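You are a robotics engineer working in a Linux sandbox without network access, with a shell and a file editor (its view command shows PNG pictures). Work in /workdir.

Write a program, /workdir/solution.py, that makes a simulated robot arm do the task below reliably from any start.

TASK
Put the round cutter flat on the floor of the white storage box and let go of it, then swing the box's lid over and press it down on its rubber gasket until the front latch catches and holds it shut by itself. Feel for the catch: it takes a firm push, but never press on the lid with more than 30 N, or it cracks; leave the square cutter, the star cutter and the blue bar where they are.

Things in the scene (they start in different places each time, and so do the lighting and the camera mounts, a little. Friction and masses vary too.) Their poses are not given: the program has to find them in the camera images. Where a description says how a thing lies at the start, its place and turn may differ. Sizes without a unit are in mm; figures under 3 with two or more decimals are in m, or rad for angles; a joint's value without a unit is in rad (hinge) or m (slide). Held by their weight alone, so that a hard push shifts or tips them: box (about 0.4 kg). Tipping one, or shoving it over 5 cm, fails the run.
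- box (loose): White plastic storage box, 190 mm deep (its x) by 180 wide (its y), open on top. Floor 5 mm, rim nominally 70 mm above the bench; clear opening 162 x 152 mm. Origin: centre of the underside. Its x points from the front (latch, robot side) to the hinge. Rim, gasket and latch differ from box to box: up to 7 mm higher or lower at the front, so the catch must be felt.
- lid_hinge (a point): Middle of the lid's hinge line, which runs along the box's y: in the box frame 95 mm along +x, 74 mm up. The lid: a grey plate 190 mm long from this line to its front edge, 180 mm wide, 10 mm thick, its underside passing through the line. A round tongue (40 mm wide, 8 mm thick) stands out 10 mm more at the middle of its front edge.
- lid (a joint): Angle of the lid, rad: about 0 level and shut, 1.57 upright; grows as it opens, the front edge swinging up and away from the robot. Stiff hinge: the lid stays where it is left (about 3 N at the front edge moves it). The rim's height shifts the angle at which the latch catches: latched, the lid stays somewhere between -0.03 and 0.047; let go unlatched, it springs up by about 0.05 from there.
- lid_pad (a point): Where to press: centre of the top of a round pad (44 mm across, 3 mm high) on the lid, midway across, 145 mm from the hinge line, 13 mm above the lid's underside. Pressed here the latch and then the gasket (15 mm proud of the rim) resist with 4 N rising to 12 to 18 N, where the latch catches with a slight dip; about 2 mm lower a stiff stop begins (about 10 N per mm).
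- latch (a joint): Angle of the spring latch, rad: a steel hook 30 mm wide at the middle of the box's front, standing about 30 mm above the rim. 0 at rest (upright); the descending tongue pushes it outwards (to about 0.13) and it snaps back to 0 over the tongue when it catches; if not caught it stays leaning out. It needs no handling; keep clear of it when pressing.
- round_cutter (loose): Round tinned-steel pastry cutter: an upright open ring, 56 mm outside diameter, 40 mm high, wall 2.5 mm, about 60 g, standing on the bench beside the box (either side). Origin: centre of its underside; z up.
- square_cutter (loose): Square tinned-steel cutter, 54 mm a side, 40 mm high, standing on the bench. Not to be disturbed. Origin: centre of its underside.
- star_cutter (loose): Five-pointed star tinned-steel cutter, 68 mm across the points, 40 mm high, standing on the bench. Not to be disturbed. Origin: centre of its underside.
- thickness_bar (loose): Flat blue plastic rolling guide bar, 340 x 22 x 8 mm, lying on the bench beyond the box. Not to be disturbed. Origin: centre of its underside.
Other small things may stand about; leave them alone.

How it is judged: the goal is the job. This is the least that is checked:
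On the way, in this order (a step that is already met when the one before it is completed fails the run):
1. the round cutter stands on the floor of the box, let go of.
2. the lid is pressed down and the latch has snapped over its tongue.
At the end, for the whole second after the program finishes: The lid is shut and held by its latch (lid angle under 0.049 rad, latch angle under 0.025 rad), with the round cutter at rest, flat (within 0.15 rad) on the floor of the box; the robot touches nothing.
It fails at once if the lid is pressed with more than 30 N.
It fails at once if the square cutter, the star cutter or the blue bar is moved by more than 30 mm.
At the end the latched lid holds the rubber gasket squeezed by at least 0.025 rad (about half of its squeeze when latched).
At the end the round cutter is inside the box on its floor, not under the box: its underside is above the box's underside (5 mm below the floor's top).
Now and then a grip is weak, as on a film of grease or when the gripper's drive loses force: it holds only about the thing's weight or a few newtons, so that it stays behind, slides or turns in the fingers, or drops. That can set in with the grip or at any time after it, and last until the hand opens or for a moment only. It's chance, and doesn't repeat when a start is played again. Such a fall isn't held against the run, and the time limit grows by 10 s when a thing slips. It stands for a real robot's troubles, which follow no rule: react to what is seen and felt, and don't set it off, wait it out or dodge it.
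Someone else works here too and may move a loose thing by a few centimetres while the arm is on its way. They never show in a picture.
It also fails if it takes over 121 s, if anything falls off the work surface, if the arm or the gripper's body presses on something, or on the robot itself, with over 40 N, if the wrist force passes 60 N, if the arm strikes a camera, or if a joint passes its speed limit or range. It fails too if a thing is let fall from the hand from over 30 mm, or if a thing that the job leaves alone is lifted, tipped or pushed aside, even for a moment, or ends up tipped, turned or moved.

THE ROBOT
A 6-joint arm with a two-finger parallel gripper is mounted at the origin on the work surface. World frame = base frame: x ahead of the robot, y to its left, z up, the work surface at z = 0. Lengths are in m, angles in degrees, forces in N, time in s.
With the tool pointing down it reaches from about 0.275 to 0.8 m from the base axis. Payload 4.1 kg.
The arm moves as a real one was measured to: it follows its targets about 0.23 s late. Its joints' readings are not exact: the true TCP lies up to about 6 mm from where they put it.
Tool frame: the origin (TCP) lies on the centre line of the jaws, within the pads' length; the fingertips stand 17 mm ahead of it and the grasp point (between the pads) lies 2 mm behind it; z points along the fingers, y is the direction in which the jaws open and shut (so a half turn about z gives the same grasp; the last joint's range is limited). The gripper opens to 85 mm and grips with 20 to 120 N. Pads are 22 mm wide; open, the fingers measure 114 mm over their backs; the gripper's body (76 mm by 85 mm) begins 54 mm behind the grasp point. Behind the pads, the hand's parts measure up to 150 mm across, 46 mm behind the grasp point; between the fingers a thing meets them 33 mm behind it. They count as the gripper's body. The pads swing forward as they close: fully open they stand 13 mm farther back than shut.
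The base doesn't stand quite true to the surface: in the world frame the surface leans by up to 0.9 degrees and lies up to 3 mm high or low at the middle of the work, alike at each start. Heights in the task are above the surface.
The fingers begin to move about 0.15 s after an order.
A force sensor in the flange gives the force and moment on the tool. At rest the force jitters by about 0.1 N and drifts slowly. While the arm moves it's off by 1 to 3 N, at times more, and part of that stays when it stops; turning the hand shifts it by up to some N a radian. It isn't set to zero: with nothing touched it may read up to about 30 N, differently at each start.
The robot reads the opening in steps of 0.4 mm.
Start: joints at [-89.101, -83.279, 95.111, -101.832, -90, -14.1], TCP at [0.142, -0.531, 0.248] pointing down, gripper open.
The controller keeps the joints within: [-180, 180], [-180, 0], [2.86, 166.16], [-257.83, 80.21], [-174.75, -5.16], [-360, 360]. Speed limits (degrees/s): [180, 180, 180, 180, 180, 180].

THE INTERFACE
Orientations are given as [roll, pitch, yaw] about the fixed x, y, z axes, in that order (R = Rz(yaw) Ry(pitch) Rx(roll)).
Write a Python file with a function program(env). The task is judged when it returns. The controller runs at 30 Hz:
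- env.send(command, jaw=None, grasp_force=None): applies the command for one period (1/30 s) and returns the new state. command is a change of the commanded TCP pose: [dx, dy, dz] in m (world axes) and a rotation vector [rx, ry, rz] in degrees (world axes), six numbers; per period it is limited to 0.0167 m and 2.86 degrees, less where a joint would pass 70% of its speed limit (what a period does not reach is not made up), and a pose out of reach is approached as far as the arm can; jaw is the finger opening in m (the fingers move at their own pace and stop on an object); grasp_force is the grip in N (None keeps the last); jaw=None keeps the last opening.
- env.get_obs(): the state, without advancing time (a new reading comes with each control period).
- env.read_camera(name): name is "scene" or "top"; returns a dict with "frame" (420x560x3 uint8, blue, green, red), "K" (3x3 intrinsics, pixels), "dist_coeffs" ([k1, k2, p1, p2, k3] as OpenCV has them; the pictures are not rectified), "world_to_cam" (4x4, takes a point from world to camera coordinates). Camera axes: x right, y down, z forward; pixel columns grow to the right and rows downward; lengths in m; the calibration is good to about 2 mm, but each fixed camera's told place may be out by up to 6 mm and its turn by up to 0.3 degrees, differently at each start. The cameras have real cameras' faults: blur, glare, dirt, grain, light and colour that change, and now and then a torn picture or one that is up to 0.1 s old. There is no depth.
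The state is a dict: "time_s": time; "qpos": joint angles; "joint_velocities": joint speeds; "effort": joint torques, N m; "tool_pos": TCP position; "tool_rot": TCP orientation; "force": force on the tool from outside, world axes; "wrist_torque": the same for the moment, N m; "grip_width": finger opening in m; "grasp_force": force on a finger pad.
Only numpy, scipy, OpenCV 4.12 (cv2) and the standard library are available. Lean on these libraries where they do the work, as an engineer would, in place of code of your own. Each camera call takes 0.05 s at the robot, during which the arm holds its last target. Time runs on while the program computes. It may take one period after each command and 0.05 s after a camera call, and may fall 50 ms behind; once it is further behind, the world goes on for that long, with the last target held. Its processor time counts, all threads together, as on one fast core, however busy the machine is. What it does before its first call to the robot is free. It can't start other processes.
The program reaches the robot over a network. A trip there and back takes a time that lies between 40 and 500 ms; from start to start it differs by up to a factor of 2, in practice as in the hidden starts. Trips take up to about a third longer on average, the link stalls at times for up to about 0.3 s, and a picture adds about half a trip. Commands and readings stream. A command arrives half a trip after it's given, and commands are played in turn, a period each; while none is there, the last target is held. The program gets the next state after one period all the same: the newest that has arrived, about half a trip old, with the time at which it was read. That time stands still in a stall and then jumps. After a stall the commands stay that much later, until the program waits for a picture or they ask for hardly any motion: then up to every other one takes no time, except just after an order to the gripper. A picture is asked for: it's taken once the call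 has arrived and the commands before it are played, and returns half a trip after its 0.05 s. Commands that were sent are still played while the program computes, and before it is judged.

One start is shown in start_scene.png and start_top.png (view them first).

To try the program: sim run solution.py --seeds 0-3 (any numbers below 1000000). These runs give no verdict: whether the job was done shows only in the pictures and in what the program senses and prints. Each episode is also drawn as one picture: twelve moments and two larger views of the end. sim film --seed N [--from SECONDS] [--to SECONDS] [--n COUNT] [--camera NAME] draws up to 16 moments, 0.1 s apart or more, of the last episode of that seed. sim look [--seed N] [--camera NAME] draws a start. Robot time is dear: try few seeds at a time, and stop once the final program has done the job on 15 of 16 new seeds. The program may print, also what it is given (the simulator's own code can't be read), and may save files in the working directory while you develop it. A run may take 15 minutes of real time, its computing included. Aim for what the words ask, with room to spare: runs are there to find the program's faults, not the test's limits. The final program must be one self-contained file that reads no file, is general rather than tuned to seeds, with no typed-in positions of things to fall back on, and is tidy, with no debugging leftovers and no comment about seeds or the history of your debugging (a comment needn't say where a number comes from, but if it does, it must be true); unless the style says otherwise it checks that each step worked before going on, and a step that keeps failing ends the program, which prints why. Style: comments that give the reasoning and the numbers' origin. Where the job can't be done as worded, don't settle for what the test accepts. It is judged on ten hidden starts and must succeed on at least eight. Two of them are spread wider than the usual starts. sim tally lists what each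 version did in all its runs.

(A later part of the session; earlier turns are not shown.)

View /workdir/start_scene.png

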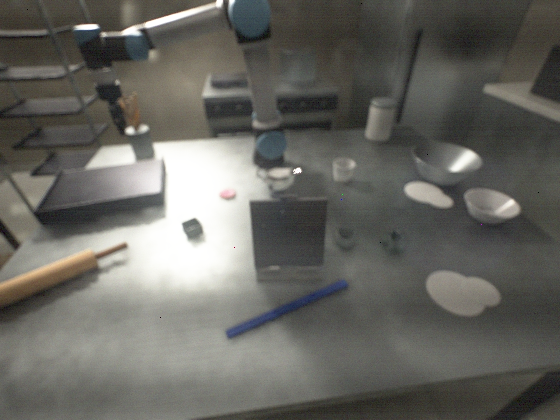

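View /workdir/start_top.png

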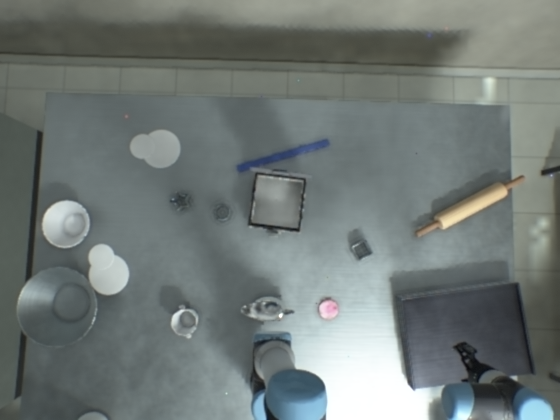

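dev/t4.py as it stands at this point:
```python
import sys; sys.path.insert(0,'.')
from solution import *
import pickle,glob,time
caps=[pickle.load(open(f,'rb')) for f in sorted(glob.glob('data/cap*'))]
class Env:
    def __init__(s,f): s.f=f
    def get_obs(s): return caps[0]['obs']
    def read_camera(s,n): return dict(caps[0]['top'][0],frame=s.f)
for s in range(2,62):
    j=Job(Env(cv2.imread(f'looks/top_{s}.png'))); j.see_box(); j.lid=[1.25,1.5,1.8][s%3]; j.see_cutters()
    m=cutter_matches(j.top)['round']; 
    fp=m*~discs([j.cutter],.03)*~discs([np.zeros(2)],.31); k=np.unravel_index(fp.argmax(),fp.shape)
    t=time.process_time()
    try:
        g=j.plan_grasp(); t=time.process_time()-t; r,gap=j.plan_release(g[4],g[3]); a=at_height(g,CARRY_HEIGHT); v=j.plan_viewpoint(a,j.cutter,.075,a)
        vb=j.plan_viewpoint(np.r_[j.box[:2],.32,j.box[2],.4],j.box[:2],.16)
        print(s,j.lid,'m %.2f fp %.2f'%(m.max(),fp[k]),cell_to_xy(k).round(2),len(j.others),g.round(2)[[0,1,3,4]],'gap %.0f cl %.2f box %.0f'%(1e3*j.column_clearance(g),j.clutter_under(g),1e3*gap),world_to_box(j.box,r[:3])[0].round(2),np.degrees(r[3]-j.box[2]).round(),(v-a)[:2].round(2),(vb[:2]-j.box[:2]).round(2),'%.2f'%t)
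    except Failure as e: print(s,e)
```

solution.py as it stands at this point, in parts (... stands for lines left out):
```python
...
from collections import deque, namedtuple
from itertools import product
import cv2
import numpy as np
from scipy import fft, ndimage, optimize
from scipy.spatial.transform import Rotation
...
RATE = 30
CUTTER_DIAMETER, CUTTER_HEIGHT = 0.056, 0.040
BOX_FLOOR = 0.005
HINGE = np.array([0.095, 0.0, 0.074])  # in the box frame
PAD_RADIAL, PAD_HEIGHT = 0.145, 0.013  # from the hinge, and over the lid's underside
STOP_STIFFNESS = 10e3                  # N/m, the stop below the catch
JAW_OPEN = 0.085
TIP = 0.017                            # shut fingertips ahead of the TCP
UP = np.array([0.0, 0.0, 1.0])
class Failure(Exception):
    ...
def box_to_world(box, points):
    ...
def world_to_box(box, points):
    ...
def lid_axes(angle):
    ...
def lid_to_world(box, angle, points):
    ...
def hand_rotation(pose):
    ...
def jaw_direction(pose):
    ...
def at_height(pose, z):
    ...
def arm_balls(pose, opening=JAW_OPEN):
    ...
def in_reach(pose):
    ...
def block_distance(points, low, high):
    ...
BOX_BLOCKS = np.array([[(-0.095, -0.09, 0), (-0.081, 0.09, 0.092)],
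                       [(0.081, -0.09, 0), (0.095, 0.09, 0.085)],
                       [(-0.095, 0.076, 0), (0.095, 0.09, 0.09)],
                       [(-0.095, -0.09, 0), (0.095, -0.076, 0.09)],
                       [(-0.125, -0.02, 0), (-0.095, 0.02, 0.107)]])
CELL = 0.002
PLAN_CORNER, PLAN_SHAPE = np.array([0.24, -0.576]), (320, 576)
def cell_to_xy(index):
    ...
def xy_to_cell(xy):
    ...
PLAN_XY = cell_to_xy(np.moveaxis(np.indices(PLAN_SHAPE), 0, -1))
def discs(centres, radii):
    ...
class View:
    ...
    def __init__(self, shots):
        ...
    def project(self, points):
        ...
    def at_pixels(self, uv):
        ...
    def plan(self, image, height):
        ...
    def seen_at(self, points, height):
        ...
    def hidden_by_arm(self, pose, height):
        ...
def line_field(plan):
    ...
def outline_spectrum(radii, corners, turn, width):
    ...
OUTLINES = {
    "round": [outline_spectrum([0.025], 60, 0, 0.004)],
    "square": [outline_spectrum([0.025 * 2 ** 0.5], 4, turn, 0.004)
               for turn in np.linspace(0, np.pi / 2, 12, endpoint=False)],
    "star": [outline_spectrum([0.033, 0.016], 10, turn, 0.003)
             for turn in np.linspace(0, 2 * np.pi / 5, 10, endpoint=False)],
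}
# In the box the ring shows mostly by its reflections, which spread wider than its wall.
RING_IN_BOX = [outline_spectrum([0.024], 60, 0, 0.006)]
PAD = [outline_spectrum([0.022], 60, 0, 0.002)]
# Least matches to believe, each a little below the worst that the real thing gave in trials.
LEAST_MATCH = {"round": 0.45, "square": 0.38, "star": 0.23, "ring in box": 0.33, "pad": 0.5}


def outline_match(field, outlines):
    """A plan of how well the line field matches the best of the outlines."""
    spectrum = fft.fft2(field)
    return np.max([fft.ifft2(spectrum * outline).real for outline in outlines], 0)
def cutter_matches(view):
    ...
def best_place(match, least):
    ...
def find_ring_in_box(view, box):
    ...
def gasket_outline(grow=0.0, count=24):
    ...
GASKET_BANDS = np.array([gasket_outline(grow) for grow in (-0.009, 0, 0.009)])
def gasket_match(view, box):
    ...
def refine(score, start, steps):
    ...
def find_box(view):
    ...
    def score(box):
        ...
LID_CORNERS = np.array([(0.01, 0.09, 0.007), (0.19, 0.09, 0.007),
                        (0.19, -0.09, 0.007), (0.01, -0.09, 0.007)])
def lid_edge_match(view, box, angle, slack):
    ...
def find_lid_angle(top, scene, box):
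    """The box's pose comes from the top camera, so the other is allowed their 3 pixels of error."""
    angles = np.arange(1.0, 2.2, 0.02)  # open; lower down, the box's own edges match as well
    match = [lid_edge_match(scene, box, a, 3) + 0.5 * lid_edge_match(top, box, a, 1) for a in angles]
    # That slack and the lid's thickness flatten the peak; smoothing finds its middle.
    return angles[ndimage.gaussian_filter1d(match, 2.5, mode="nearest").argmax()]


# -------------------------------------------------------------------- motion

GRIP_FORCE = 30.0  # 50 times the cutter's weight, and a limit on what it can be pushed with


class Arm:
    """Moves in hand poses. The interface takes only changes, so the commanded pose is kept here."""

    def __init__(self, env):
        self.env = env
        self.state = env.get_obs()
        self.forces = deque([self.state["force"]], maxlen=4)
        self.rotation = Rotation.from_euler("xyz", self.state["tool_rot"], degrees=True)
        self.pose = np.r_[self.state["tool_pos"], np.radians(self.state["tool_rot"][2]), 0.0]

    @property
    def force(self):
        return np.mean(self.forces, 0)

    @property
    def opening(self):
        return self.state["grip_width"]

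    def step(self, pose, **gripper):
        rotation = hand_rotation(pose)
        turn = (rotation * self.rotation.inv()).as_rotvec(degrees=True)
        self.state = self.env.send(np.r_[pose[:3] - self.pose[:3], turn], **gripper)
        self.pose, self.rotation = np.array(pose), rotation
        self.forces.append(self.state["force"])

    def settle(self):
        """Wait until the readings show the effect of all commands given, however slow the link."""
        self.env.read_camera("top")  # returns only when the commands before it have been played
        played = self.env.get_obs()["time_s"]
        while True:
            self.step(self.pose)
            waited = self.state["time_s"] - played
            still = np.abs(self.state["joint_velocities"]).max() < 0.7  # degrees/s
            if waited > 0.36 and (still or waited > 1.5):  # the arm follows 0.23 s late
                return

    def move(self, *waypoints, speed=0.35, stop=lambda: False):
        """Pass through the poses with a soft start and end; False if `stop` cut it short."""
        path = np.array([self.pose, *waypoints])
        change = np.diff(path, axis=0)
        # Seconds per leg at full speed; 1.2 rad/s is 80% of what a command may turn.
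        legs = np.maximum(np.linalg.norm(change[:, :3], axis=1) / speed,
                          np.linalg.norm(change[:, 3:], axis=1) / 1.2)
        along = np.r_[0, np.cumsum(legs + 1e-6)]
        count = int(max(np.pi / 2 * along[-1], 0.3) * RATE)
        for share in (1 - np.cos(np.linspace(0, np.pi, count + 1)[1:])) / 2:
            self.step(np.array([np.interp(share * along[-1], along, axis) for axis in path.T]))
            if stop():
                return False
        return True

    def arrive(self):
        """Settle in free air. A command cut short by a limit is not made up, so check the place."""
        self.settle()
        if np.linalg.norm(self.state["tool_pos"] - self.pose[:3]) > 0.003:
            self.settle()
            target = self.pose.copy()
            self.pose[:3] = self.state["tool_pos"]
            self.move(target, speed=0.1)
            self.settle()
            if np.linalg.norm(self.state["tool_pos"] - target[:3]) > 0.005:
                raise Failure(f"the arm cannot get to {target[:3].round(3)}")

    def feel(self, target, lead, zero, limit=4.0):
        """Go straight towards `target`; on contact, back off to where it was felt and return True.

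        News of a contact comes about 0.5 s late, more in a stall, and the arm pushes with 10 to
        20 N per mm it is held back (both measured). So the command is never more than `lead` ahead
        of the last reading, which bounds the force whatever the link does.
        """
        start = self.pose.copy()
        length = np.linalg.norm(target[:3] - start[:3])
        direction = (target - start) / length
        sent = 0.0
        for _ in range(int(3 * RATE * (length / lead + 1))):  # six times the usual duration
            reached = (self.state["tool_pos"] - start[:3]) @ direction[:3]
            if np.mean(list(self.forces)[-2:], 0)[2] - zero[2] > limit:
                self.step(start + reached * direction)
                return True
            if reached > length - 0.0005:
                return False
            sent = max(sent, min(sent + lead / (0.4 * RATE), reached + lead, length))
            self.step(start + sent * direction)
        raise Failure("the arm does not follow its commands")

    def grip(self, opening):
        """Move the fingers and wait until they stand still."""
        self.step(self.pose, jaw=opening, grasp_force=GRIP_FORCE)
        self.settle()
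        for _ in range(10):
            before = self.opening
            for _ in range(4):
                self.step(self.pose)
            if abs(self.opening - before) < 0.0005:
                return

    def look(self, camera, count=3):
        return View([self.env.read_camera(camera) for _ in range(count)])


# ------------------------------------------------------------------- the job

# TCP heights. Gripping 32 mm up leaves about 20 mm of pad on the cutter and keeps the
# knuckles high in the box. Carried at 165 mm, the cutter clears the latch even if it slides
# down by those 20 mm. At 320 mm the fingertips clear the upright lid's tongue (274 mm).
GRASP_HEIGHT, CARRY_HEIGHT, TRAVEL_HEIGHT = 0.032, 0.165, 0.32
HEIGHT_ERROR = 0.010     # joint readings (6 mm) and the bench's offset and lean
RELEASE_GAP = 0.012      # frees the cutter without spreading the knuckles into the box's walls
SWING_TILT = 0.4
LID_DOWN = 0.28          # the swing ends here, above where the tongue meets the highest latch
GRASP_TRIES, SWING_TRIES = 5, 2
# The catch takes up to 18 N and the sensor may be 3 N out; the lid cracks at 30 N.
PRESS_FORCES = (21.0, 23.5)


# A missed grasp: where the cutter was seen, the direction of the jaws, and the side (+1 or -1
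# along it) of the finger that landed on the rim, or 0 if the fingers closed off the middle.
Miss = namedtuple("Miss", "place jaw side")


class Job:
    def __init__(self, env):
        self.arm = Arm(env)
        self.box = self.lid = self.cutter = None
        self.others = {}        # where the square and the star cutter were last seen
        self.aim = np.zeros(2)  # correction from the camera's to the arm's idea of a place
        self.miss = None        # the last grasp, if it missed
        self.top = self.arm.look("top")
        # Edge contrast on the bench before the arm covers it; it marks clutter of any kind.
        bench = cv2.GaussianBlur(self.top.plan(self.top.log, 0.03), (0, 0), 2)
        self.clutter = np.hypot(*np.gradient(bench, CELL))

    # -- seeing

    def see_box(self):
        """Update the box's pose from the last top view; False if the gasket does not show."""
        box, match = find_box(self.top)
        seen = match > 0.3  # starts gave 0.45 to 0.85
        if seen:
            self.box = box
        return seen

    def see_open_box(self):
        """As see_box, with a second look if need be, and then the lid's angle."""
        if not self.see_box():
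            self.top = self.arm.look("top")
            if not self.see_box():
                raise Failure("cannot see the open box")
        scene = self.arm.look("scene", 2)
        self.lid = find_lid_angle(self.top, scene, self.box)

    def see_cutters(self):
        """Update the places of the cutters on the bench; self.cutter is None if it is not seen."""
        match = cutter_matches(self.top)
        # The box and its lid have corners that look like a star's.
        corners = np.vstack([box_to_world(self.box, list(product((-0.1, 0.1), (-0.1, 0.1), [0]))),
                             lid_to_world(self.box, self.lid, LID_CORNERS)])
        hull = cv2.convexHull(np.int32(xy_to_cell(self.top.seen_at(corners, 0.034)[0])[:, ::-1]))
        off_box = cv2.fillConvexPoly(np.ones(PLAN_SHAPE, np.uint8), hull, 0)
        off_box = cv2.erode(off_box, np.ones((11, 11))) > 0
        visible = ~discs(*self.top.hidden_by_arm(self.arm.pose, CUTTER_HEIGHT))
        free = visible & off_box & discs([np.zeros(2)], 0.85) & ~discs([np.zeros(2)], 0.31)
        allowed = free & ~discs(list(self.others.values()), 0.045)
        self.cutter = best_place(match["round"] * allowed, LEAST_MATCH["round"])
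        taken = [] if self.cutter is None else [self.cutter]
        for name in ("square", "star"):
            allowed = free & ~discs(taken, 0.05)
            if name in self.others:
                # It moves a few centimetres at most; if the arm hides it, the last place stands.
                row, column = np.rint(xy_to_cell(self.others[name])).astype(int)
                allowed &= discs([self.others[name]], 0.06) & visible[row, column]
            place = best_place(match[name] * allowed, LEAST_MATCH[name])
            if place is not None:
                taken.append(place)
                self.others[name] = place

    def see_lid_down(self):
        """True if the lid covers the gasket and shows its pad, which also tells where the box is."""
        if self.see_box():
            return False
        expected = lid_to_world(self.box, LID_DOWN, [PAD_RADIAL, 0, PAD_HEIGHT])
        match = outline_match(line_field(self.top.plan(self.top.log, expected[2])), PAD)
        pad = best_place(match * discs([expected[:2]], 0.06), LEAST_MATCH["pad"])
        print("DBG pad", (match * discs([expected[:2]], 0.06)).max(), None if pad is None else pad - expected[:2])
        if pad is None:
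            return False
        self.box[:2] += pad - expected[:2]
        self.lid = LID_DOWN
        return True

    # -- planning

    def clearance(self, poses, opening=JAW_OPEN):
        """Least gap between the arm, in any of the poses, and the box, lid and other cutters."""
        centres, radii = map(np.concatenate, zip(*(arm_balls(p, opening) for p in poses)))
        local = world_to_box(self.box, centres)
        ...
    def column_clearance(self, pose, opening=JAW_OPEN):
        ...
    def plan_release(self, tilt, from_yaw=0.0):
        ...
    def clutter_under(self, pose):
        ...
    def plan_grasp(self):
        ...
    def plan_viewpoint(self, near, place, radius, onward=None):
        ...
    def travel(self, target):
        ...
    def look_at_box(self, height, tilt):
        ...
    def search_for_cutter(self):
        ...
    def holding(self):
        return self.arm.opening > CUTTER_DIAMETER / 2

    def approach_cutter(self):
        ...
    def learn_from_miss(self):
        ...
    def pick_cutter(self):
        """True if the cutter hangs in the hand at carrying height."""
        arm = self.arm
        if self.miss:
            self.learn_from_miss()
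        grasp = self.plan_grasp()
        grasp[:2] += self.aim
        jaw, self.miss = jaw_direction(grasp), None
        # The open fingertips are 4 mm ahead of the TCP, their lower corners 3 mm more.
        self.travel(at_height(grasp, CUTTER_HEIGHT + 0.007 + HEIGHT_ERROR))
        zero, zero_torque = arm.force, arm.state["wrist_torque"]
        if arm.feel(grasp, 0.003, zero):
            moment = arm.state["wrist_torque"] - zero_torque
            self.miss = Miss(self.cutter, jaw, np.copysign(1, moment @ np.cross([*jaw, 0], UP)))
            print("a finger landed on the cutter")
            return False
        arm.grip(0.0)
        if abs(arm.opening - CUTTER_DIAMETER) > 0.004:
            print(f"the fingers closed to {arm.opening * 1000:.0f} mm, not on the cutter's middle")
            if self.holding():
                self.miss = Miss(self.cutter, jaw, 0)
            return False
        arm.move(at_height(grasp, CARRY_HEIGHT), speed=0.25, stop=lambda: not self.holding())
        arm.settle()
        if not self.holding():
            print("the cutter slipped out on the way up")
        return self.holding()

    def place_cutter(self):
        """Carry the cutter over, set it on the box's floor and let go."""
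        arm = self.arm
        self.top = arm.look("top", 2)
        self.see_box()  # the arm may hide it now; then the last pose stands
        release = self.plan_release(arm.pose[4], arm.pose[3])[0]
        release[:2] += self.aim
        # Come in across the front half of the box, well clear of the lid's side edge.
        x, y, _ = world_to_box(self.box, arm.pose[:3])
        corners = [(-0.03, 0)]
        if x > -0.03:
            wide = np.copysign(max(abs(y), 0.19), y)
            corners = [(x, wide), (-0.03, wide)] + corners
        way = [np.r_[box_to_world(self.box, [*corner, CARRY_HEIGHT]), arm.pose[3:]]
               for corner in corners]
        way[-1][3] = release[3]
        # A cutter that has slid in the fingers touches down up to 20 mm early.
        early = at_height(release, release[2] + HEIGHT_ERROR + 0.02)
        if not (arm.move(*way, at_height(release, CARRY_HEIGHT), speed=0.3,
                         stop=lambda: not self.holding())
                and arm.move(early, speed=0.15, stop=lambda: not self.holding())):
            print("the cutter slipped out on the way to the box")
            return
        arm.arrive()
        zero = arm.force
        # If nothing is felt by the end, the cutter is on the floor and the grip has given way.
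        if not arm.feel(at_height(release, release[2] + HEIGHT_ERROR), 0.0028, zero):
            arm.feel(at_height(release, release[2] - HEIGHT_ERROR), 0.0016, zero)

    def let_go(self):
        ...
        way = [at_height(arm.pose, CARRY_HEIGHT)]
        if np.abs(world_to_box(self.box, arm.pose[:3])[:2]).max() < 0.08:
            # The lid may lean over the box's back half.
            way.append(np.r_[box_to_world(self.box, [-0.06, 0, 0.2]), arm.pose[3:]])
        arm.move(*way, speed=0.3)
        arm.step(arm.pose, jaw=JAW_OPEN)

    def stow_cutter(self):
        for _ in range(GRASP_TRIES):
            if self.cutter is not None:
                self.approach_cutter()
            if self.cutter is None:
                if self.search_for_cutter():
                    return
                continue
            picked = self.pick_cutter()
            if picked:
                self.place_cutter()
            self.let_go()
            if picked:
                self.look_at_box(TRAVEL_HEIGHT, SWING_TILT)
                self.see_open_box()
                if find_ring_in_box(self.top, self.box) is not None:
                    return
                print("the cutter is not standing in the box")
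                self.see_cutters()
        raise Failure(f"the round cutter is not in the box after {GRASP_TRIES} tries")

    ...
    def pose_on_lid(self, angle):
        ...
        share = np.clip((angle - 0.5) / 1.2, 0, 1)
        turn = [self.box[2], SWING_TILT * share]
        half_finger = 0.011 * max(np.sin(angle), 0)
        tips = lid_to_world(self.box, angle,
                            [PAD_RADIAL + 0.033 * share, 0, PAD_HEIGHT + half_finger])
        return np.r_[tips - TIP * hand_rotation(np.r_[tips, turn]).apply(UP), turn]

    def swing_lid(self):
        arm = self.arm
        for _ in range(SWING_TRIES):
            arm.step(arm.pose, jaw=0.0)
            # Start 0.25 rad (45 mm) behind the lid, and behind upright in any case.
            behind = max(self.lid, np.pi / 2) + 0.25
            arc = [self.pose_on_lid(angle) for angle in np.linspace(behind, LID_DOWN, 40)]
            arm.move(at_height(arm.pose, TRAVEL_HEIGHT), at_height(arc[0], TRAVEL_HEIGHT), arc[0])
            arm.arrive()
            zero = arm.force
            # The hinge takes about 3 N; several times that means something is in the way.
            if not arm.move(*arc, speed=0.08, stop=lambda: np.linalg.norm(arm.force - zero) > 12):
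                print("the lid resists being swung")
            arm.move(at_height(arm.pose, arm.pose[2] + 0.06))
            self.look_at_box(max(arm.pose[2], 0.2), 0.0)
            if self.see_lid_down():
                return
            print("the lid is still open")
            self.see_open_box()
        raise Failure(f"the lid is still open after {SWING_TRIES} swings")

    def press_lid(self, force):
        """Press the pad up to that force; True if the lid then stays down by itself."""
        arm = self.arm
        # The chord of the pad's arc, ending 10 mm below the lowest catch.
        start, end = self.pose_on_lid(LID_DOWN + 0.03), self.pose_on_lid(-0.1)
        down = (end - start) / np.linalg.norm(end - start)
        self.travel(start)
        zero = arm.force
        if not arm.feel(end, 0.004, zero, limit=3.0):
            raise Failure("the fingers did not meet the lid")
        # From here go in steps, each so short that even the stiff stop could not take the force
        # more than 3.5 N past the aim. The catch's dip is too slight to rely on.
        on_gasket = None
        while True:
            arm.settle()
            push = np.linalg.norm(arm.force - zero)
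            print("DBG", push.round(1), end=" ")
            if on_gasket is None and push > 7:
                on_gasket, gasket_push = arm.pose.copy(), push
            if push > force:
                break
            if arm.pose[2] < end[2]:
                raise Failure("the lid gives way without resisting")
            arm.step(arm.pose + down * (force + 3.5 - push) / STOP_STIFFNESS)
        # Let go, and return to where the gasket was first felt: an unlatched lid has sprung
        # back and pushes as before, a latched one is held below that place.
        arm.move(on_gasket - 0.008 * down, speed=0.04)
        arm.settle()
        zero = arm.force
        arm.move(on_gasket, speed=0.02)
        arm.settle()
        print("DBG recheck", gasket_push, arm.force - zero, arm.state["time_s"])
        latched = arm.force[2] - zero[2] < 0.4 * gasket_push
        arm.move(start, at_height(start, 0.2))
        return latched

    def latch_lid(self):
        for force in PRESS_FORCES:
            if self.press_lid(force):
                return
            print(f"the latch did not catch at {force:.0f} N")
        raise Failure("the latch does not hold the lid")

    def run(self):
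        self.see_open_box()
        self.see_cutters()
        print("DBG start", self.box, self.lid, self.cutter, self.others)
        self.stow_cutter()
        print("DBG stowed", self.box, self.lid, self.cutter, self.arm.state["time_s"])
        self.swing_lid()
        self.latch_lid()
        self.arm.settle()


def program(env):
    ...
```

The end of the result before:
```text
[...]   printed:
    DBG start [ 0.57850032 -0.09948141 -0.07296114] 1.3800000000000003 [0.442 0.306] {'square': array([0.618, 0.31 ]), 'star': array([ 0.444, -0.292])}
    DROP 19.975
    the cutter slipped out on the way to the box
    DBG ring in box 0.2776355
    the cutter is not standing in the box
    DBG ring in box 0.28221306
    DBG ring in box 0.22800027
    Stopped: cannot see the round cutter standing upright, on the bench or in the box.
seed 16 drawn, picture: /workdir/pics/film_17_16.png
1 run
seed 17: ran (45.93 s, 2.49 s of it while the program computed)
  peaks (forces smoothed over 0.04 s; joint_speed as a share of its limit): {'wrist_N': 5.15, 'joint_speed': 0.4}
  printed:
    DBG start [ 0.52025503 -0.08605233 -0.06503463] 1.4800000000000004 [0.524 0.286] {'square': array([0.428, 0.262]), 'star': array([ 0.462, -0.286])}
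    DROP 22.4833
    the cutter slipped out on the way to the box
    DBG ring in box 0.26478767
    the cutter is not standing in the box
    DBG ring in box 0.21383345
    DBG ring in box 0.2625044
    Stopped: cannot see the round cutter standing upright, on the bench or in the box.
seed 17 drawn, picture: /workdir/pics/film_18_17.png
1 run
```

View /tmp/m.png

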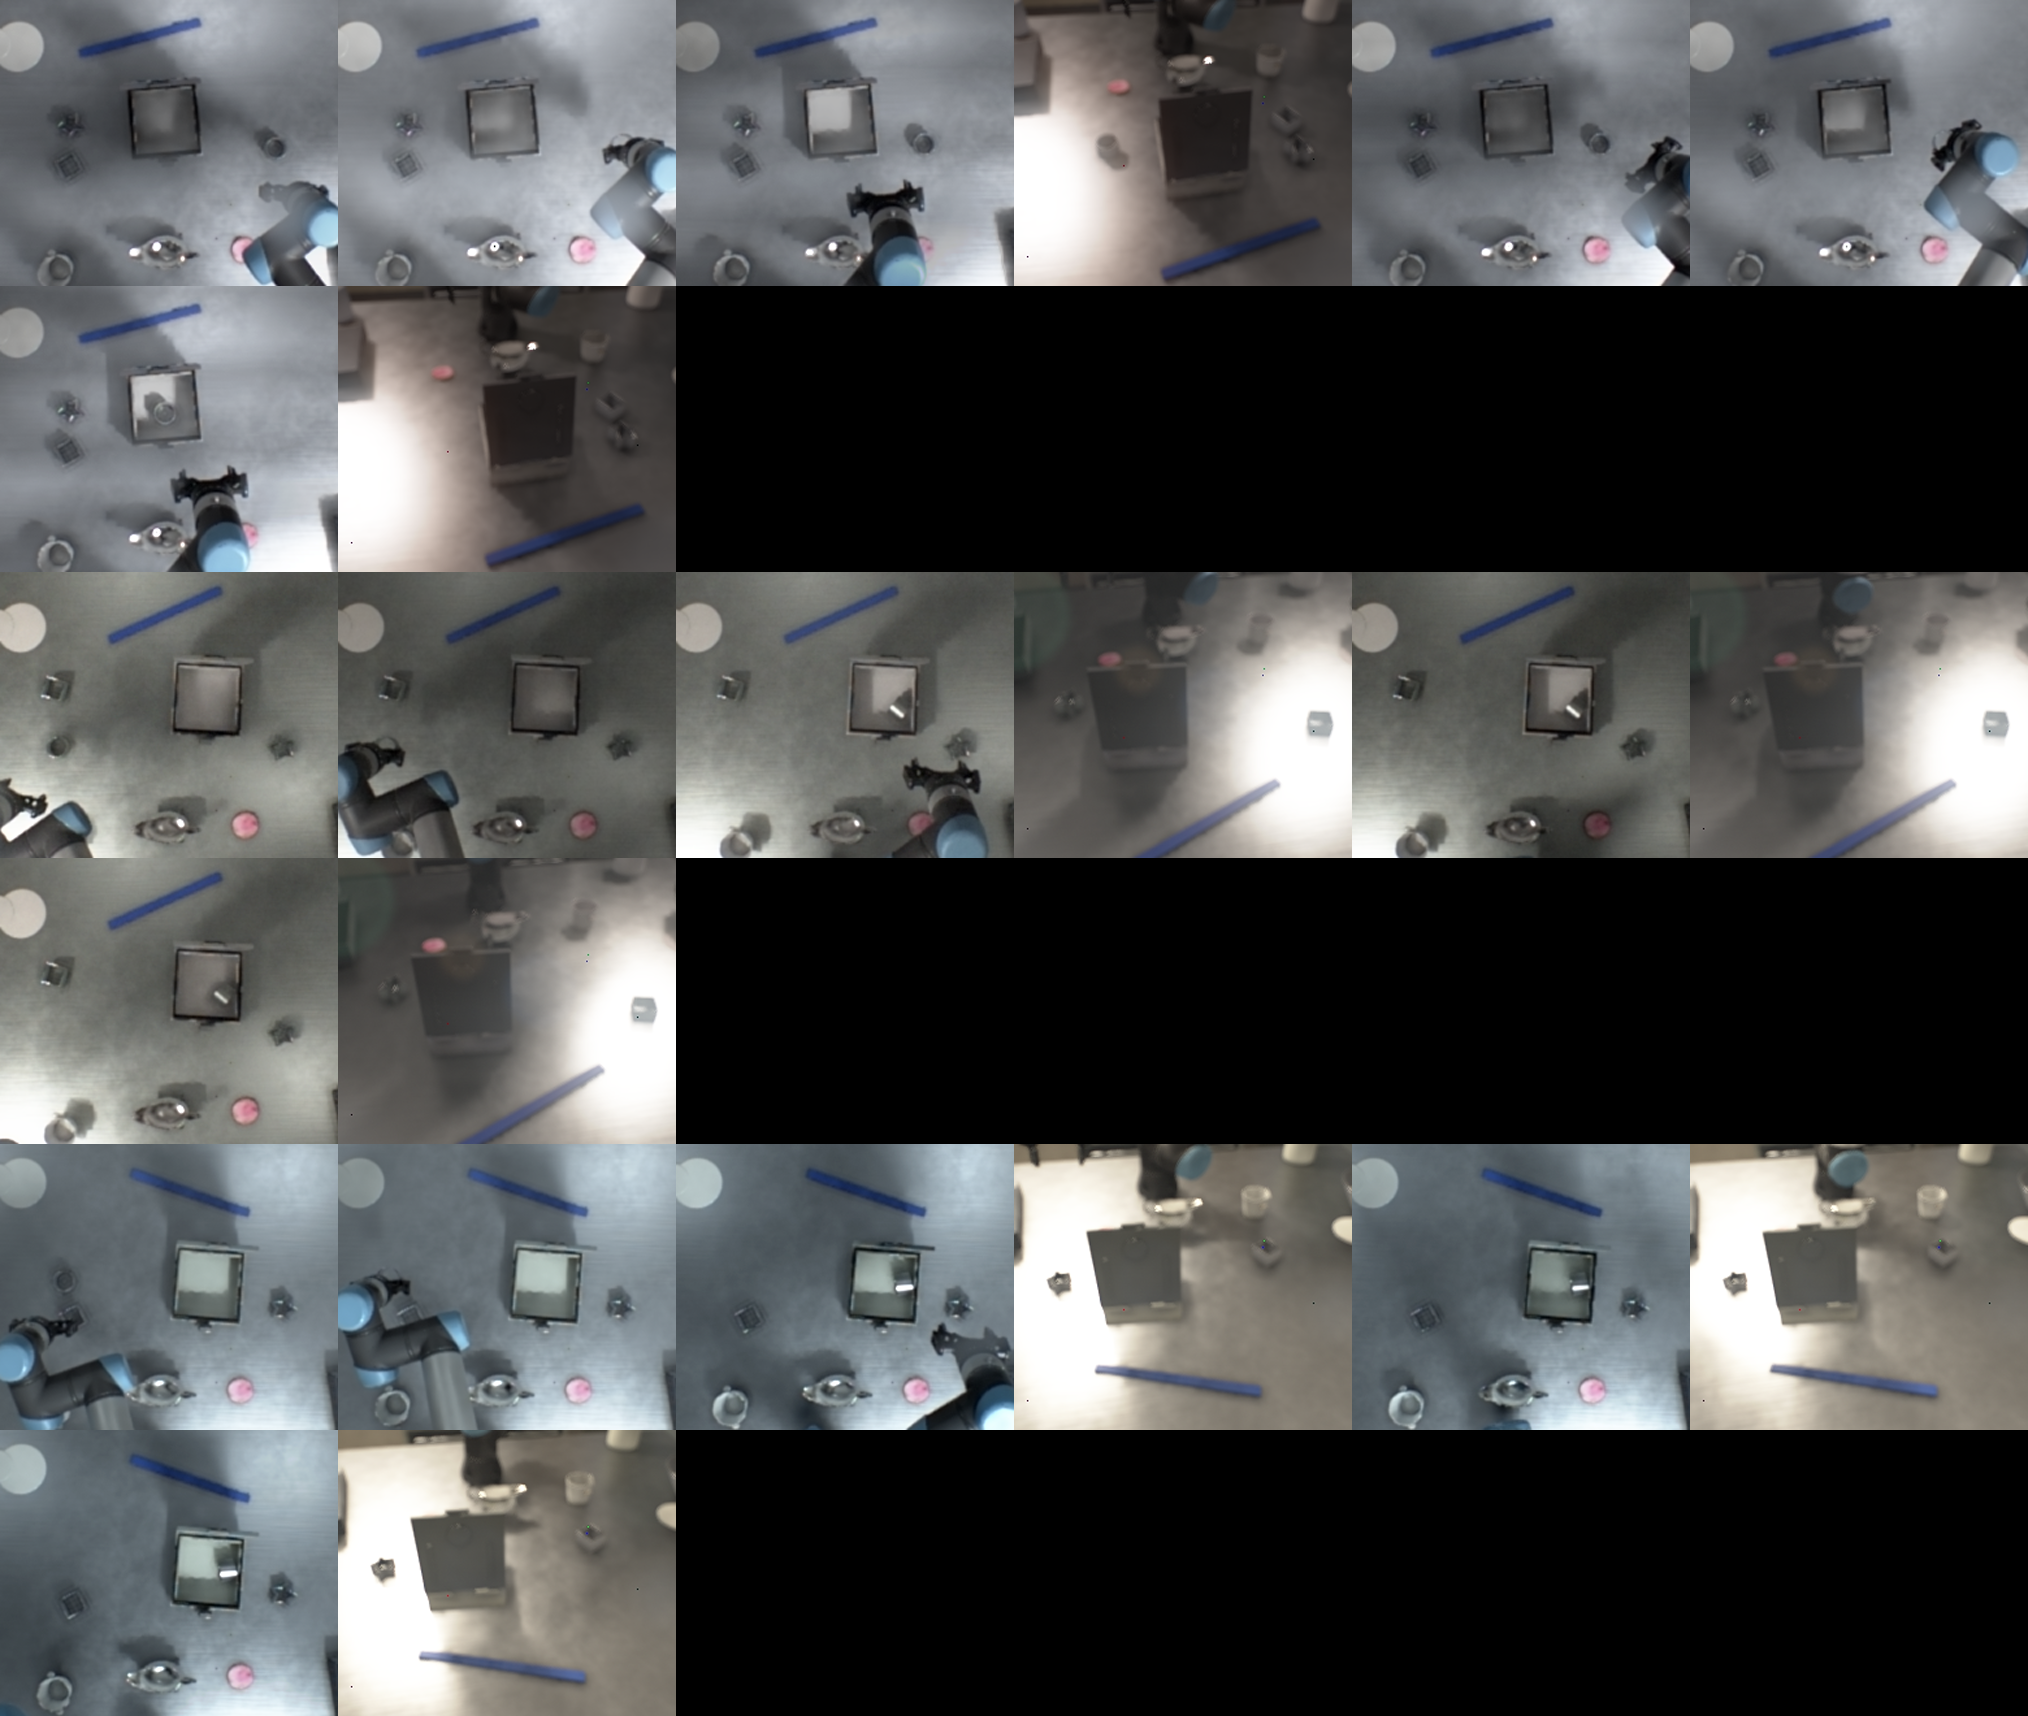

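```bash
cd /workdir; python3 - <<'E'
import re
s=open('solution.py').read()
def rep(a,b):
    global s
    assert s.count(a)==1,(s.count(a),a); s=s.replace(a,b)
def between(a,b,new):
    global s
    i=s.index(a); j=s.index(b,i); s=s[:i]+new+s[j:]
s=''.join(l for l in s.splitlines(True) if '"DBG' not in l)
between("    def see_lid_down(self):","    # -- planning",'''    def see_lid_down(self):
        """True if the lid hides the gasket. Its pad then shows whether the box has shifted."""
        if self.see_box():
            return False
        self.lid = LID_DOWN
        expected = lid_to_world(self.box, self.lid, [PAD_RADIAL, 0, PAD_HEIGHT])
        match = outline_match(line_field(self.top.plan(self.top.log, expected[2])), PAD)
        pad = best_place(match * discs([expected[:2]], 0.06), LEAST_MATCH["pad"])
        if pad is None:
            print("the lid's pad does not show; going by the box's last pose")
        else:
            self.box[:2] += pad - expected[:2]
        return True

''')
rep('"square": 0.38, "star": 0.23','"square": 0.35, "star": 0.2')
rep("# Least matches to believe, each a little below the worst","# Least matches to believe, each below the worst")
rep("  # starts gave 0.45 to 0.85","  # open boxes gave over 0.4, covered ones under 0.2")
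rep('''        self.stow_cutter()
        self.swing_lid()
        self.latch_lid()
''','''        self.stow_cutter()
        print("the round cutter stands in the box")
        self.swing_lid()
        self.latch_lid()
''')
rep('''            if self.press_lid(force):
                return
''','''            if self.press_lid(force):
                print(f"pressed with {force:.0f} N, the lid stays down")
                return
''')
rep('''        latched = arm.force[2]''','''        latched = arm.force[2]''')
rep('''            if on_gasket is None and push > 7:
''','''            if on_gasket is None and push > 7:  # well over the hinge's 4 N, under any catch's 12 N
''')
rep("# Let go, and return to where","# Back off, and return to where")
rep("        end = self" if False else '''        start, end = self.pose_on_lid(LID_DOWN + 0.03), self.pose_on_lid(-0.1)
''','''        start, end = self.pose_on_lid(LID_DOWN + 0.05), self.pose_on_lid(-0.1)
''')
rep('''"""Carry the cutter over, set it on the box's floor and let go."""''','''"""Carry the cutter over and set it on the box's floor, unless it slips out on the way."""''')
rep('''        return self.arm.opening > CUTTER_DIAMETER / 2''','''        """The fingers keep squeezing, so they shut as soon as the cutter is gone."""
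        return self.arm.opening > CUTTER_DIAMETER / 2''')
rep('''        if abs(arm.opening - CUTTER_DIAMETER) > 0.004:
''','''        if abs(arm.opening - CUTTER_DIAMETER) > 0.004:  # good grips read 54 to 56 mm
''')
rep('''    def stow_cutter(self):
''','''    def stow_cutter(self):
        """Get the cutter into the box, starting over from a new picture after a miss or a slip."""
''')
rep('''    def swing_lid(self):
''','''    def swing_lid(self):
        """Pull the lid over along its arc until it is nearly shut."""
''')
open('solution.py','w').write(s)
E
cat > dev/t12.py <<'E'
exec(open('dev/t4.py').read().split('for s in range')[0])
print(np.sort([find_box(Job(Env(cv2.imread(f'looks/top_{s}.png'))).top)[1] for s in range(2,62)])[:5])
E
python3 dev/t12.py; awk 'length>100{print FILENAME": "FNR": "length}' solution.py; sed -n '/^# ---.* the job/,$p' solution.py
```

```text
[0.377146   0.40697217 0.4223106  0.50124973 0.5218723 ]
solution.py: 339: 101
# ------------------------------------------------------------------- the job

# TCP heights. Gripping 32 mm up leaves about 20 mm of pad on the cutter and keeps the
# knuckles high in the box. Carried at 165 mm, the cutter clears the latch even if it slides
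# down by those 20 mm. At 320 mm the fingertips clear the upright lid's tongue (274 mm).
GRASP_HEIGHT, CARRY_HEIGHT, TRAVEL_HEIGHT = 0.032, 0.165, 0.32
HEIGHT_ERROR = 0.010     # joint readings (6 mm) and the bench's offset and lean
RELEASE_GAP = 0.012      # frees the cutter without spreading the knuckles into the box's walls
SWING_TILT = 0.4
LID_DOWN = 0.28          # the swing ends here, above where the tongue meets the highest latch
GRASP_TRIES, SWING_TRIES = 5, 2
# The catch takes up to 18 N and the sensor may be 3 N out; the lid cracks at 30 N.
PRESS_FORCES = (21.0, 23.5)


# A missed grasp: where the cutter was seen, the direction of the jaws, and the side (+1 or -1
# along it) of the finger that landed on the rim, or 0 if the fingers closed off the middle.
Miss = namedtuple("Miss", "place jaw side")


class Job:
    def __init__(self, env):
        self.arm = Arm(env)
        self.box = self.lid = self.cutter = None
        self.others = {}        # where the square and the star cutter were last seen
        self.aim = np.zeros(2)  # correction from the camera's to the arm's idea of a place
        self.miss = None        # the last grasp, if it missed
        self.top = self.arm.look("top")
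        # Edge contrast on the bench before the arm covers it; it marks clutter of any kind.
        bench = cv2.GaussianBlur(self.top.plan(self.top.log, 0.03), (0, 0), 2)
        self.clutter = np.hypot(*np.gradient(bench, CELL))

    # -- seeing

    def see_box(self):
        """Update the box's pose from the last top view; False if the gasket does not show."""
        box, match = find_box(self.top)
        seen = match > 0.3  # open boxes gave over 0.4, covered ones under 0.2
        if seen:
            self.box = box
        return seen

    def see_open_box(self):
        """As see_box, with a second look if need be, and then the lid's angle."""
        if not self.see_box():
            self.top = self.arm.look("top")
            if not self.see_box():
                raise Failure("cannot see the open box")
        scene = self.arm.look("scene", 2)
        self.lid = find_lid_angle(self.top, scene, self.box)

    def see_cutters(self):
        """Update the places of the cutters on the bench; self.cutter is None if it is not seen."""
        match = cutter_matches(self.top)
        # The box and its lid have corners that look like a star's.
        corners = np.vstack([box_to_world(self.box, list(product((-0.1, 0.1), (-0.1, 0.1), [0]))),
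                             lid_to_world(self.box, self.lid, LID_CORNERS)])
        hull = cv2.convexHull(np.int32(xy_to_cell(self.top.seen_at(corners, 0.034)[0])[:, ::-1]))
        off_box = cv2.fillConvexPoly(np.ones(PLAN_SHAPE, np.uint8), hull, 0)
        off_box = cv2.erode(off_box, np.ones((11, 11))) > 0
        visible = ~discs(*self.top.hidden_by_arm(self.arm.pose, CUTTER_HEIGHT))
        free = visible & off_box & discs([np.zeros(2)], 0.85) & ~discs([np.zeros(2)], 0.31)
        allowed = free & ~discs(list(self.others.values()), 0.045)
        self.cutter = best_place(match["round"] * allowed, LEAST_MATCH["round"])
        taken = [] if self.cutter is None else [self.cutter]
        for name in ("square", "star"):
            allowed = free & ~discs(taken, 0.05)
            if name in self.others:
                # It moves a few centimetres at most; if the arm hides it, the last place stands.
                row, column = np.rint(xy_to_cell(self.others[name])).astype(int)
                allowed &= discs([self.others[name]], 0.06) & visible[row, column]
            place = best_place(match[name] * allowed, LEAST_MATCH[name])
            if place is not None:
                taken.append(place)
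                self.others[name] = place

    def see_lid_down(self):
        """True if the lid hides the gasket. Its pad then shows whether the box has shifted."""
        if self.see_box():
            return False
        self.lid = LID_DOWN
        expected = lid_to_world(self.box, self.lid, [PAD_RADIAL, 0, PAD_HEIGHT])
        match = outline_match(line_field(self.top.plan(self.top.log, expected[2])), PAD)
        pad = best_place(match * discs([expected[:2]], 0.06), LEAST_MATCH["pad"])
        if pad is None:
            print("the lid's pad does not show; going by the box's last pose")
        else:
            self.box[:2] += pad - expected[:2]
        return True

    # -- planning

    def clearance(self, poses, opening=JAW_OPEN):
        """Least gap between the arm, in any of the poses, and the box, lid and other cutters."""
        centres, radii = map(np.concatenate, zip(*(arm_balls(p, opening) for p in poses)))
        local = world_to_box(self.box, centres)
        gaps = [block_distance(local[:, None], BOX_BLOCKS[:, 0], BOX_BLOCKS[:, 1]).min(1),
                block_distance((local - HINGE) @ lid_axes(self.lid).T,
                               (0, -0.09, -0.003), (0.2, 0.09, 0.013))]
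        for xy in self.others.values():  # 38 mm is the square's half diagonal
            gaps.append(np.maximum(np.linalg.norm(centres[:, :2] - xy, axis=1) - 0.038,
                                   centres[:, 2] - CUTTER_HEIGHT))
        return (np.min(gaps, 0) - radii).min()

    def column_clearance(self, pose, opening=JAW_OPEN):
        """Clearance on the straight way down to the pose from carrying height."""
        heights = np.linspace(pose[2], CARRY_HEIGHT, 4)
        return self.clearance([at_height(pose, z) for z in heights], opening)

    def plan_release(self, tilt, from_yaw=0.0):
        """Best pose for setting the cutter down, and its clearance.

        Jaws turned towards the box's diagonal have more room than square to it, and a
        lid that leans over the opening calls for a place nearer the front.
        """
        options = []
        for x, turn in product((0, -0.01, -0.02), np.radians([-45, -35, -25, 25, 35, 45])):
            place = box_to_world(self.box, [x, 0, GRASP_HEIGHT + BOX_FLOOR])
            pose = np.r_[place, self.box[2] + turn, tilt]
            gap = self.column_clearance(pose, CUTTER_DIAMETER + RELEASE_GAP)
            options.append((min(gap, 0.02) - 0.0005 * abs(pose[3] - from_yaw), pose, gap))
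        return max(options, key=lambda option: option[0])[1:]

    def clutter_under(self, pose):
        """Sum of log contrast steps across the strips of bench under the open fingers."""
        jaw = jaw_direction(pose)
        strips = [pose[:2] + side * a * jaw + b * np.array([jaw[1], -jaw[0]]) for side, a, b
                  in product((-1, 1), np.linspace(0.045, 0.095, 8), (-0.02, 0, 0.02))]
        return 0.1 * ndimage.map_coordinates(self.clutter, xy_to_cell(np.array(strips)).T,
                                             order=1, mode="nearest").mean()

    def plan_grasp(self):
        """Grasp with the most room. A tilt keeps the wrist off the lid, here and in the box."""
        options = []
        for tilt in (0.2, 0.35, 0.0):
            room_in_box = self.plan_release(tilt)[1]
            for yaw in np.radians(np.arange(-180, 180, 12)):
                pose = np.r_[self.cutter, GRASP_HEIGHT, yaw, tilt]
                if in_reach(pose):
                    gap = self.column_clearance(pose)
                    # Room beyond what the position errors can use up is worth nothing more.
                    worth = (min(gap, 0.025) + min(room_in_box, 0.012)
                             - 0.008 * self.clutter_under(pose) - 0.0015 * abs(yaw))
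                    if self.miss and self.miss.side == 0:
                        # The error that is left lies along the pads; across them it does less harm.
                        worth += 0.01 * (1 - abs(self.miss.jaw @ jaw_direction(pose)))
                    options.append((worth, min(gap, room_in_box), pose))
            if options and max(option[0] for option in options) > 0.028:
                break
        if not options:
            raise Failure("the round cutter is out of reach")
        _, gap, pose = max(options, key=lambda option: option[0])
        if gap < 0:
            raise Failure("there is no room for the hand around the round cutter")
        return pose

    def plan_viewpoint(self, near, place, radius, onward=None):
        """The pose closest to `near` that leaves the top camera a disc around `place` to see."""
        for distance in np.arange(0.06, 0.42, 0.03):
            options = []
            for bearing in np.radians(np.arange(0, 360, 30)):
                pose = near + distance * np.array([np.cos(bearing), np.sin(bearing), 0, 0, 0])
                centres, radii = self.top.hidden_by_arm(pose, CUTTER_HEIGHT)
                in_view = (np.linalg.norm(centres - place, axis=1) - radii).min()
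                if in_view > radius and in_reach(pose):
                    way = [pose, at_height(pose, (pose[2] + TRAVEL_HEIGHT) / 2)]
                    if self.clearance(way) > 0.03 and (
                            onward is None or self.clearance([(pose + onward) / 2]) > 0.01):
                        options.append((in_view, pose))
            if options:
                return max(options, key=lambda option: option[0])[1]
        raise Failure("the arm finds no place from which the camera has a clear view")

    # -- moving about

    def travel(self, target):
        """Go to a pose: straight if that is short and clear, else over the top."""
        start = self.arm.pose
        height = max(start[2], target[2], CARRY_HEIGHT)
        level = np.linspace(at_height(start, height), at_height(target, height), 10)
        if np.linalg.norm((target - start)[:2]) < 0.3 and self.clearance(level) > 0.015:
            self.arm.move(level[0], level[-1], target)
        else:
            # An arc about the base: a chord could pass too close to it.
            way = np.linspace(at_height(start, TRAVEL_HEIGHT), at_height(target, TRAVEL_HEIGHT), 12)
            ends = way[[0, -1], 0] + 1j * way[[0, -1], 1]
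            arc = np.linspace(*abs(ends), 12) * np.exp(1j * np.linspace(*np.angle(ends), 12))
            way[:, 0], way[:, 1] = arc.real, arc.imag
            self.arm.move(*way, target, speed=0.45)
        self.arm.arrive()

    def look_at_box(self, height, tilt):
        """Stand aside and take a top view of the box, with room for it to have been moved."""
        over = np.r_[self.box[:2], height, self.box[2], tilt]
        self.travel(self.plan_viewpoint(over, self.box[:2], 0.16))
        self.top = self.arm.look("top")

    def search_for_cutter(self):
        """Look for a lost cutter with the arm to either side; True if it stands in the box."""
        near_side = np.copysign(1.1, self.arm.pose[1])
        for bearing in (near_side, -near_side):
            xy = 0.48 * np.array([np.cos(bearing), np.sin(bearing)])
            self.travel(np.r_[xy, TRAVEL_HEIGHT, bearing / 2, 0])
            self.top = self.arm.look("top", 5)
            self.see_open_box()
            self.see_cutters()
            if self.cutter is not None:
                return False
            if find_ring_in_box(self.top, self.box) is not None:
                return True
        raise Failure("cannot see the round cutter standing upright, on the bench or in the box")

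    # -- the cutter

    def holding(self):
        """The fingers keep squeezing, so they shut as soon as the cutter is gone."""
        return self.arm.opening > CUTTER_DIAMETER / 2

    def approach_cutter(self):
        """Wait close by for a last look, as the cutter may have been moved meanwhile."""
        above = at_height(self.plan_grasp(), CARRY_HEIGHT)
        self.travel(self.plan_viewpoint(above, self.cutter, 0.075, onward=above))
        self.top = self.arm.look("top")
        self.see_box()
        self.see_cutters()

    def learn_from_miss(self):
        """Correct the aim, now that a new picture shows what the miss did to the cutter."""
        place, jaw, side = self.miss
        moved = self.cutter - place
        if side == 0:
            # The closing jaws drew it onto their true middle.
            self.aim -= np.clip(moved @ jaw, -0.015, 0.015) * jaw
        elif np.linalg.norm(moved) < 0.008:
            # Nobody has moved it, so it really lies towards the finger that landed on it.
            self.aim += 0.012 * side * jaw

    def pick_cutter(self):
        """True if the cutter hangs in the hand at carrying height."""
        arm = self.arm
        if self.miss:
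            self.learn_from_miss()
        grasp = self.plan_grasp()
        grasp[:2] += self.aim
        jaw, self.miss = jaw_direction(grasp), None
        # The open fingertips are 4 mm ahead of the TCP, their lower corners 3 mm more.
        self.travel(at_height(grasp, CUTTER_HEIGHT + 0.007 + HEIGHT_ERROR))
        zero, zero_torque = arm.force, arm.state["wrist_torque"]
        if arm.feel(grasp, 0.003, zero):
            moment = arm.state["wrist_torque"] - zero_torque
            self.miss = Miss(self.cutter, jaw, np.copysign(1, moment @ np.cross([*jaw, 0], UP)))
            print("a finger landed on the cutter")
            return False
        arm.grip(0.0)
        if abs(arm.opening - CUTTER_DIAMETER) > 0.004:  # good grips read 54 to 56 mm
            print(f"the fingers closed to {arm.opening * 1000:.0f} mm, not on the cutter's middle")
            if self.holding():
                self.miss = Miss(self.cutter, jaw, 0)
            return False
        arm.move(at_height(grasp, CARRY_HEIGHT), speed=0.25, stop=lambda: not self.holding())
        arm.settle()
        if not self.holding():
            print("the cutter slipped out on the way up")
        return self.holding()

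    def place_cutter(self):
        """Carry the cutter over and set it on the box's floor, unless it slips out on the way."""
        arm = self.arm
        self.top = arm.look("top", 2)
        self.see_box()  # the arm may hide it now; then the last pose stands
        release = self.plan_release(arm.pose[4], arm.pose[3])[0]
        release[:2] += self.aim
        # Come in across the front half of the box, well clear of the lid's side edge.
        x, y, _ = world_to_box(self.box, arm.pose[:3])
        corners = [(-0.03, 0)]
        if x > -0.03:
            wide = np.copysign(max(abs(y), 0.19), y)
            corners = [(x, wide), (-0.03, wide)] + corners
        way = [np.r_[box_to_world(self.box, [*corner, CARRY_HEIGHT]), arm.pose[3:]]
               for corner in corners]
        way[-1][3] = release[3]
        # A cutter that has slid in the fingers touches down up to 20 mm early.
        early = at_height(release, release[2] + HEIGHT_ERROR + 0.02)
        if not (arm.move(*way, at_height(release, CARRY_HEIGHT), speed=0.3,
                         stop=lambda: not self.holding())
                and arm.move(early, speed=0.15, stop=lambda: not self.holding())):
            print("the cutter slipped out on the way to the box")
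            return
        arm.arrive()
        zero = arm.force
        # If nothing is felt by the end, the cutter is on the floor and the grip has given way.
        if not arm.feel(at_height(release, release[2] + HEIGHT_ERROR), 0.0028, zero):
            arm.feel(at_height(release, release[2] - HEIGHT_ERROR), 0.0016, zero)

    def let_go(self):
        """Free whatever is between the fingers and rise straight up from it."""
        arm = self.arm
        arm.settle()
        # Open only a little: a finger inside the ring would drag it, and the box is narrow.
        if 0.001 < arm.opening < JAW_OPEN - RELEASE_GAP:
            arm.grip(arm.opening + RELEASE_GAP)
        way = [at_height(arm.pose, CARRY_HEIGHT)]
        if np.abs(world_to_box(self.box, arm.pose[:3])[:2]).max() < 0.08:
            # The lid may lean over the box's back half.
            way.append(np.r_[box_to_world(self.box, [-0.06, 0, 0.2]), arm.pose[3:]])
        arm.move(*way, speed=0.3)
        arm.step(arm.pose, jaw=JAW_OPEN)

    def stow_cutter(self):
        """Get the cutter into the box, starting over from a new picture after a miss or a slip."""
        for _ in range(GRASP_TRIES):
            if self.cutter is not None:
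                self.approach_cutter()
            if self.cutter is None:
                if self.search_for_cutter():
                    return
                continue
            picked = self.pick_cutter()
            if picked:
                self.place_cutter()
            self.let_go()
            if picked:
                self.look_at_box(TRAVEL_HEIGHT, SWING_TILT)
                self.see_open_box()
                if find_ring_in_box(self.top, self.box) is not None:
                    return
                print("the cutter is not standing in the box")
                self.see_cutters()
        raise Failure(f"the round cutter is not in the box after {GRASP_TRIES} tries")

    # -- the lid

    def pose_on_lid(self, angle):
        """Hand pose with the shut fingertips on top of the lid, were it at that angle.

        Pushed level at its top, the light box could slide or tip. So the hand starts tilted,
        bearing down on the lid's edge, and its tips slip from near that edge down to the pad:
        both add to the load on the bench. The tilt also helps to reach a far lid.
        """
        share = np.clip((angle - 0.5) / 1.2, 0, 1)
        turn = [self.box[2], SWING_TILT * share]
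        half_finger = 0.011 * max(np.sin(angle), 0)
        tips = lid_to_world(self.box, angle,
                            [PAD_RADIAL + 0.033 * share, 0, PAD_HEIGHT + half_finger])
        return np.r_[tips - TIP * hand_rotation(np.r_[tips, turn]).apply(UP), turn]

    def swing_lid(self):
        """Pull the lid over along its arc until it is nearly shut."""
        arm = self.arm
        for _ in range(SWING_TRIES):
            arm.step(arm.pose, jaw=0.0)
            # Start 0.25 rad (45 mm) behind the lid, and behind upright in any case.
            behind = max(self.lid, np.pi / 2) + 0.25
            arc = [self.pose_on_lid(angle) for angle in np.linspace(behind, LID_DOWN, 40)]
            arm.move(at_height(arm.pose, TRAVEL_HEIGHT), at_height(arc[0], TRAVEL_HEIGHT), arc[0])
            arm.arrive()
            zero = arm.force
            # The hinge takes about 3 N; several times that means something is in the way.
            if not arm.move(*arc, speed=0.08, stop=lambda: np.linalg.norm(arm.force - zero) > 12):
                print("the lid resists being swung")
            arm.move(at_height(arm.pose, arm.pose[2] + 0.06))
            self.look_at_box(max(arm.pose[2], 0.2), 0.0)
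            if self.see_lid_down():
                return
            print("the lid is still open")
            self.see_open_box()
        raise Failure(f"the lid is still open after {SWING_TRIES} swings")

    def press_lid(self, force):
        """Press the pad up to that force; True if the lid then stays down by itself."""
        arm = self.arm
        # The chord of the pad's arc, ending 10 mm below the lowest catch.
        start, end = self.pose_on_lid(LID_DOWN + 0.05), self.pose_on_lid(-0.1)
        down = (end - start) / np.linalg.norm(end - start)
        self.travel(start)
        zero = arm.force
        if not arm.feel(end, 0.004, zero, limit=3.0):
            raise Failure("the fingers did not meet the lid")
        # From here go in steps, each so short that even the stiff stop could not take the force
        # more than 3.5 N past the aim. The catch's dip is too slight to rely on.
        on_gasket = None
        while True:
            arm.settle()
            push = np.linalg.norm(arm.force - zero)
            if on_gasket is None and push > 7:  # well over the hinge's 4 N, under any catch's 12 N
                on_gasket, gasket_push = arm.pose.copy(), push
            if push > force:
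                break
            if arm.pose[2] < end[2]:
                raise Failure("the lid gives way without resisting")
            arm.step(arm.pose + down * (force + 3.5 - push) / STOP_STIFFNESS)
        # Back off, and return to where the gasket was first felt: an unlatched lid has sprung
        # back and pushes as before, a latched one is held below that place.
        arm.move(on_gasket - 0.008 * down, speed=0.04)
        arm.settle()
        zero = arm.force
        arm.move(on_gasket, speed=0.02)
        arm.settle()
        latched = arm.force[2] - zero[2] < 0.4 * gasket_push
        arm.move(start, at_height(start, 0.2))
        return latched

    def latch_lid(self):
        for force in PRESS_FORCES:
            if self.press_lid(force):
                print(f"pressed with {force:.0f} N, the lid stays down")
                return
            print(f"the latch did not catch at {force:.0f} N")
        raise Failure("the latch does not hold the lid")

    def run(self):
        self.see_open_box()
        self.see_cutters()
        self.stow_cutter()
        print("the round cutter stands in the box")
        self.swing_lid()
        self.latch_lid()
        self.arm.settle()


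def program(env):
    try:
        Job(env).run()
        print("Done: the round cutter is in the box and the lid is latched.")
    except Failure as failure:
        print(f"Stopped: {failure}.")
```

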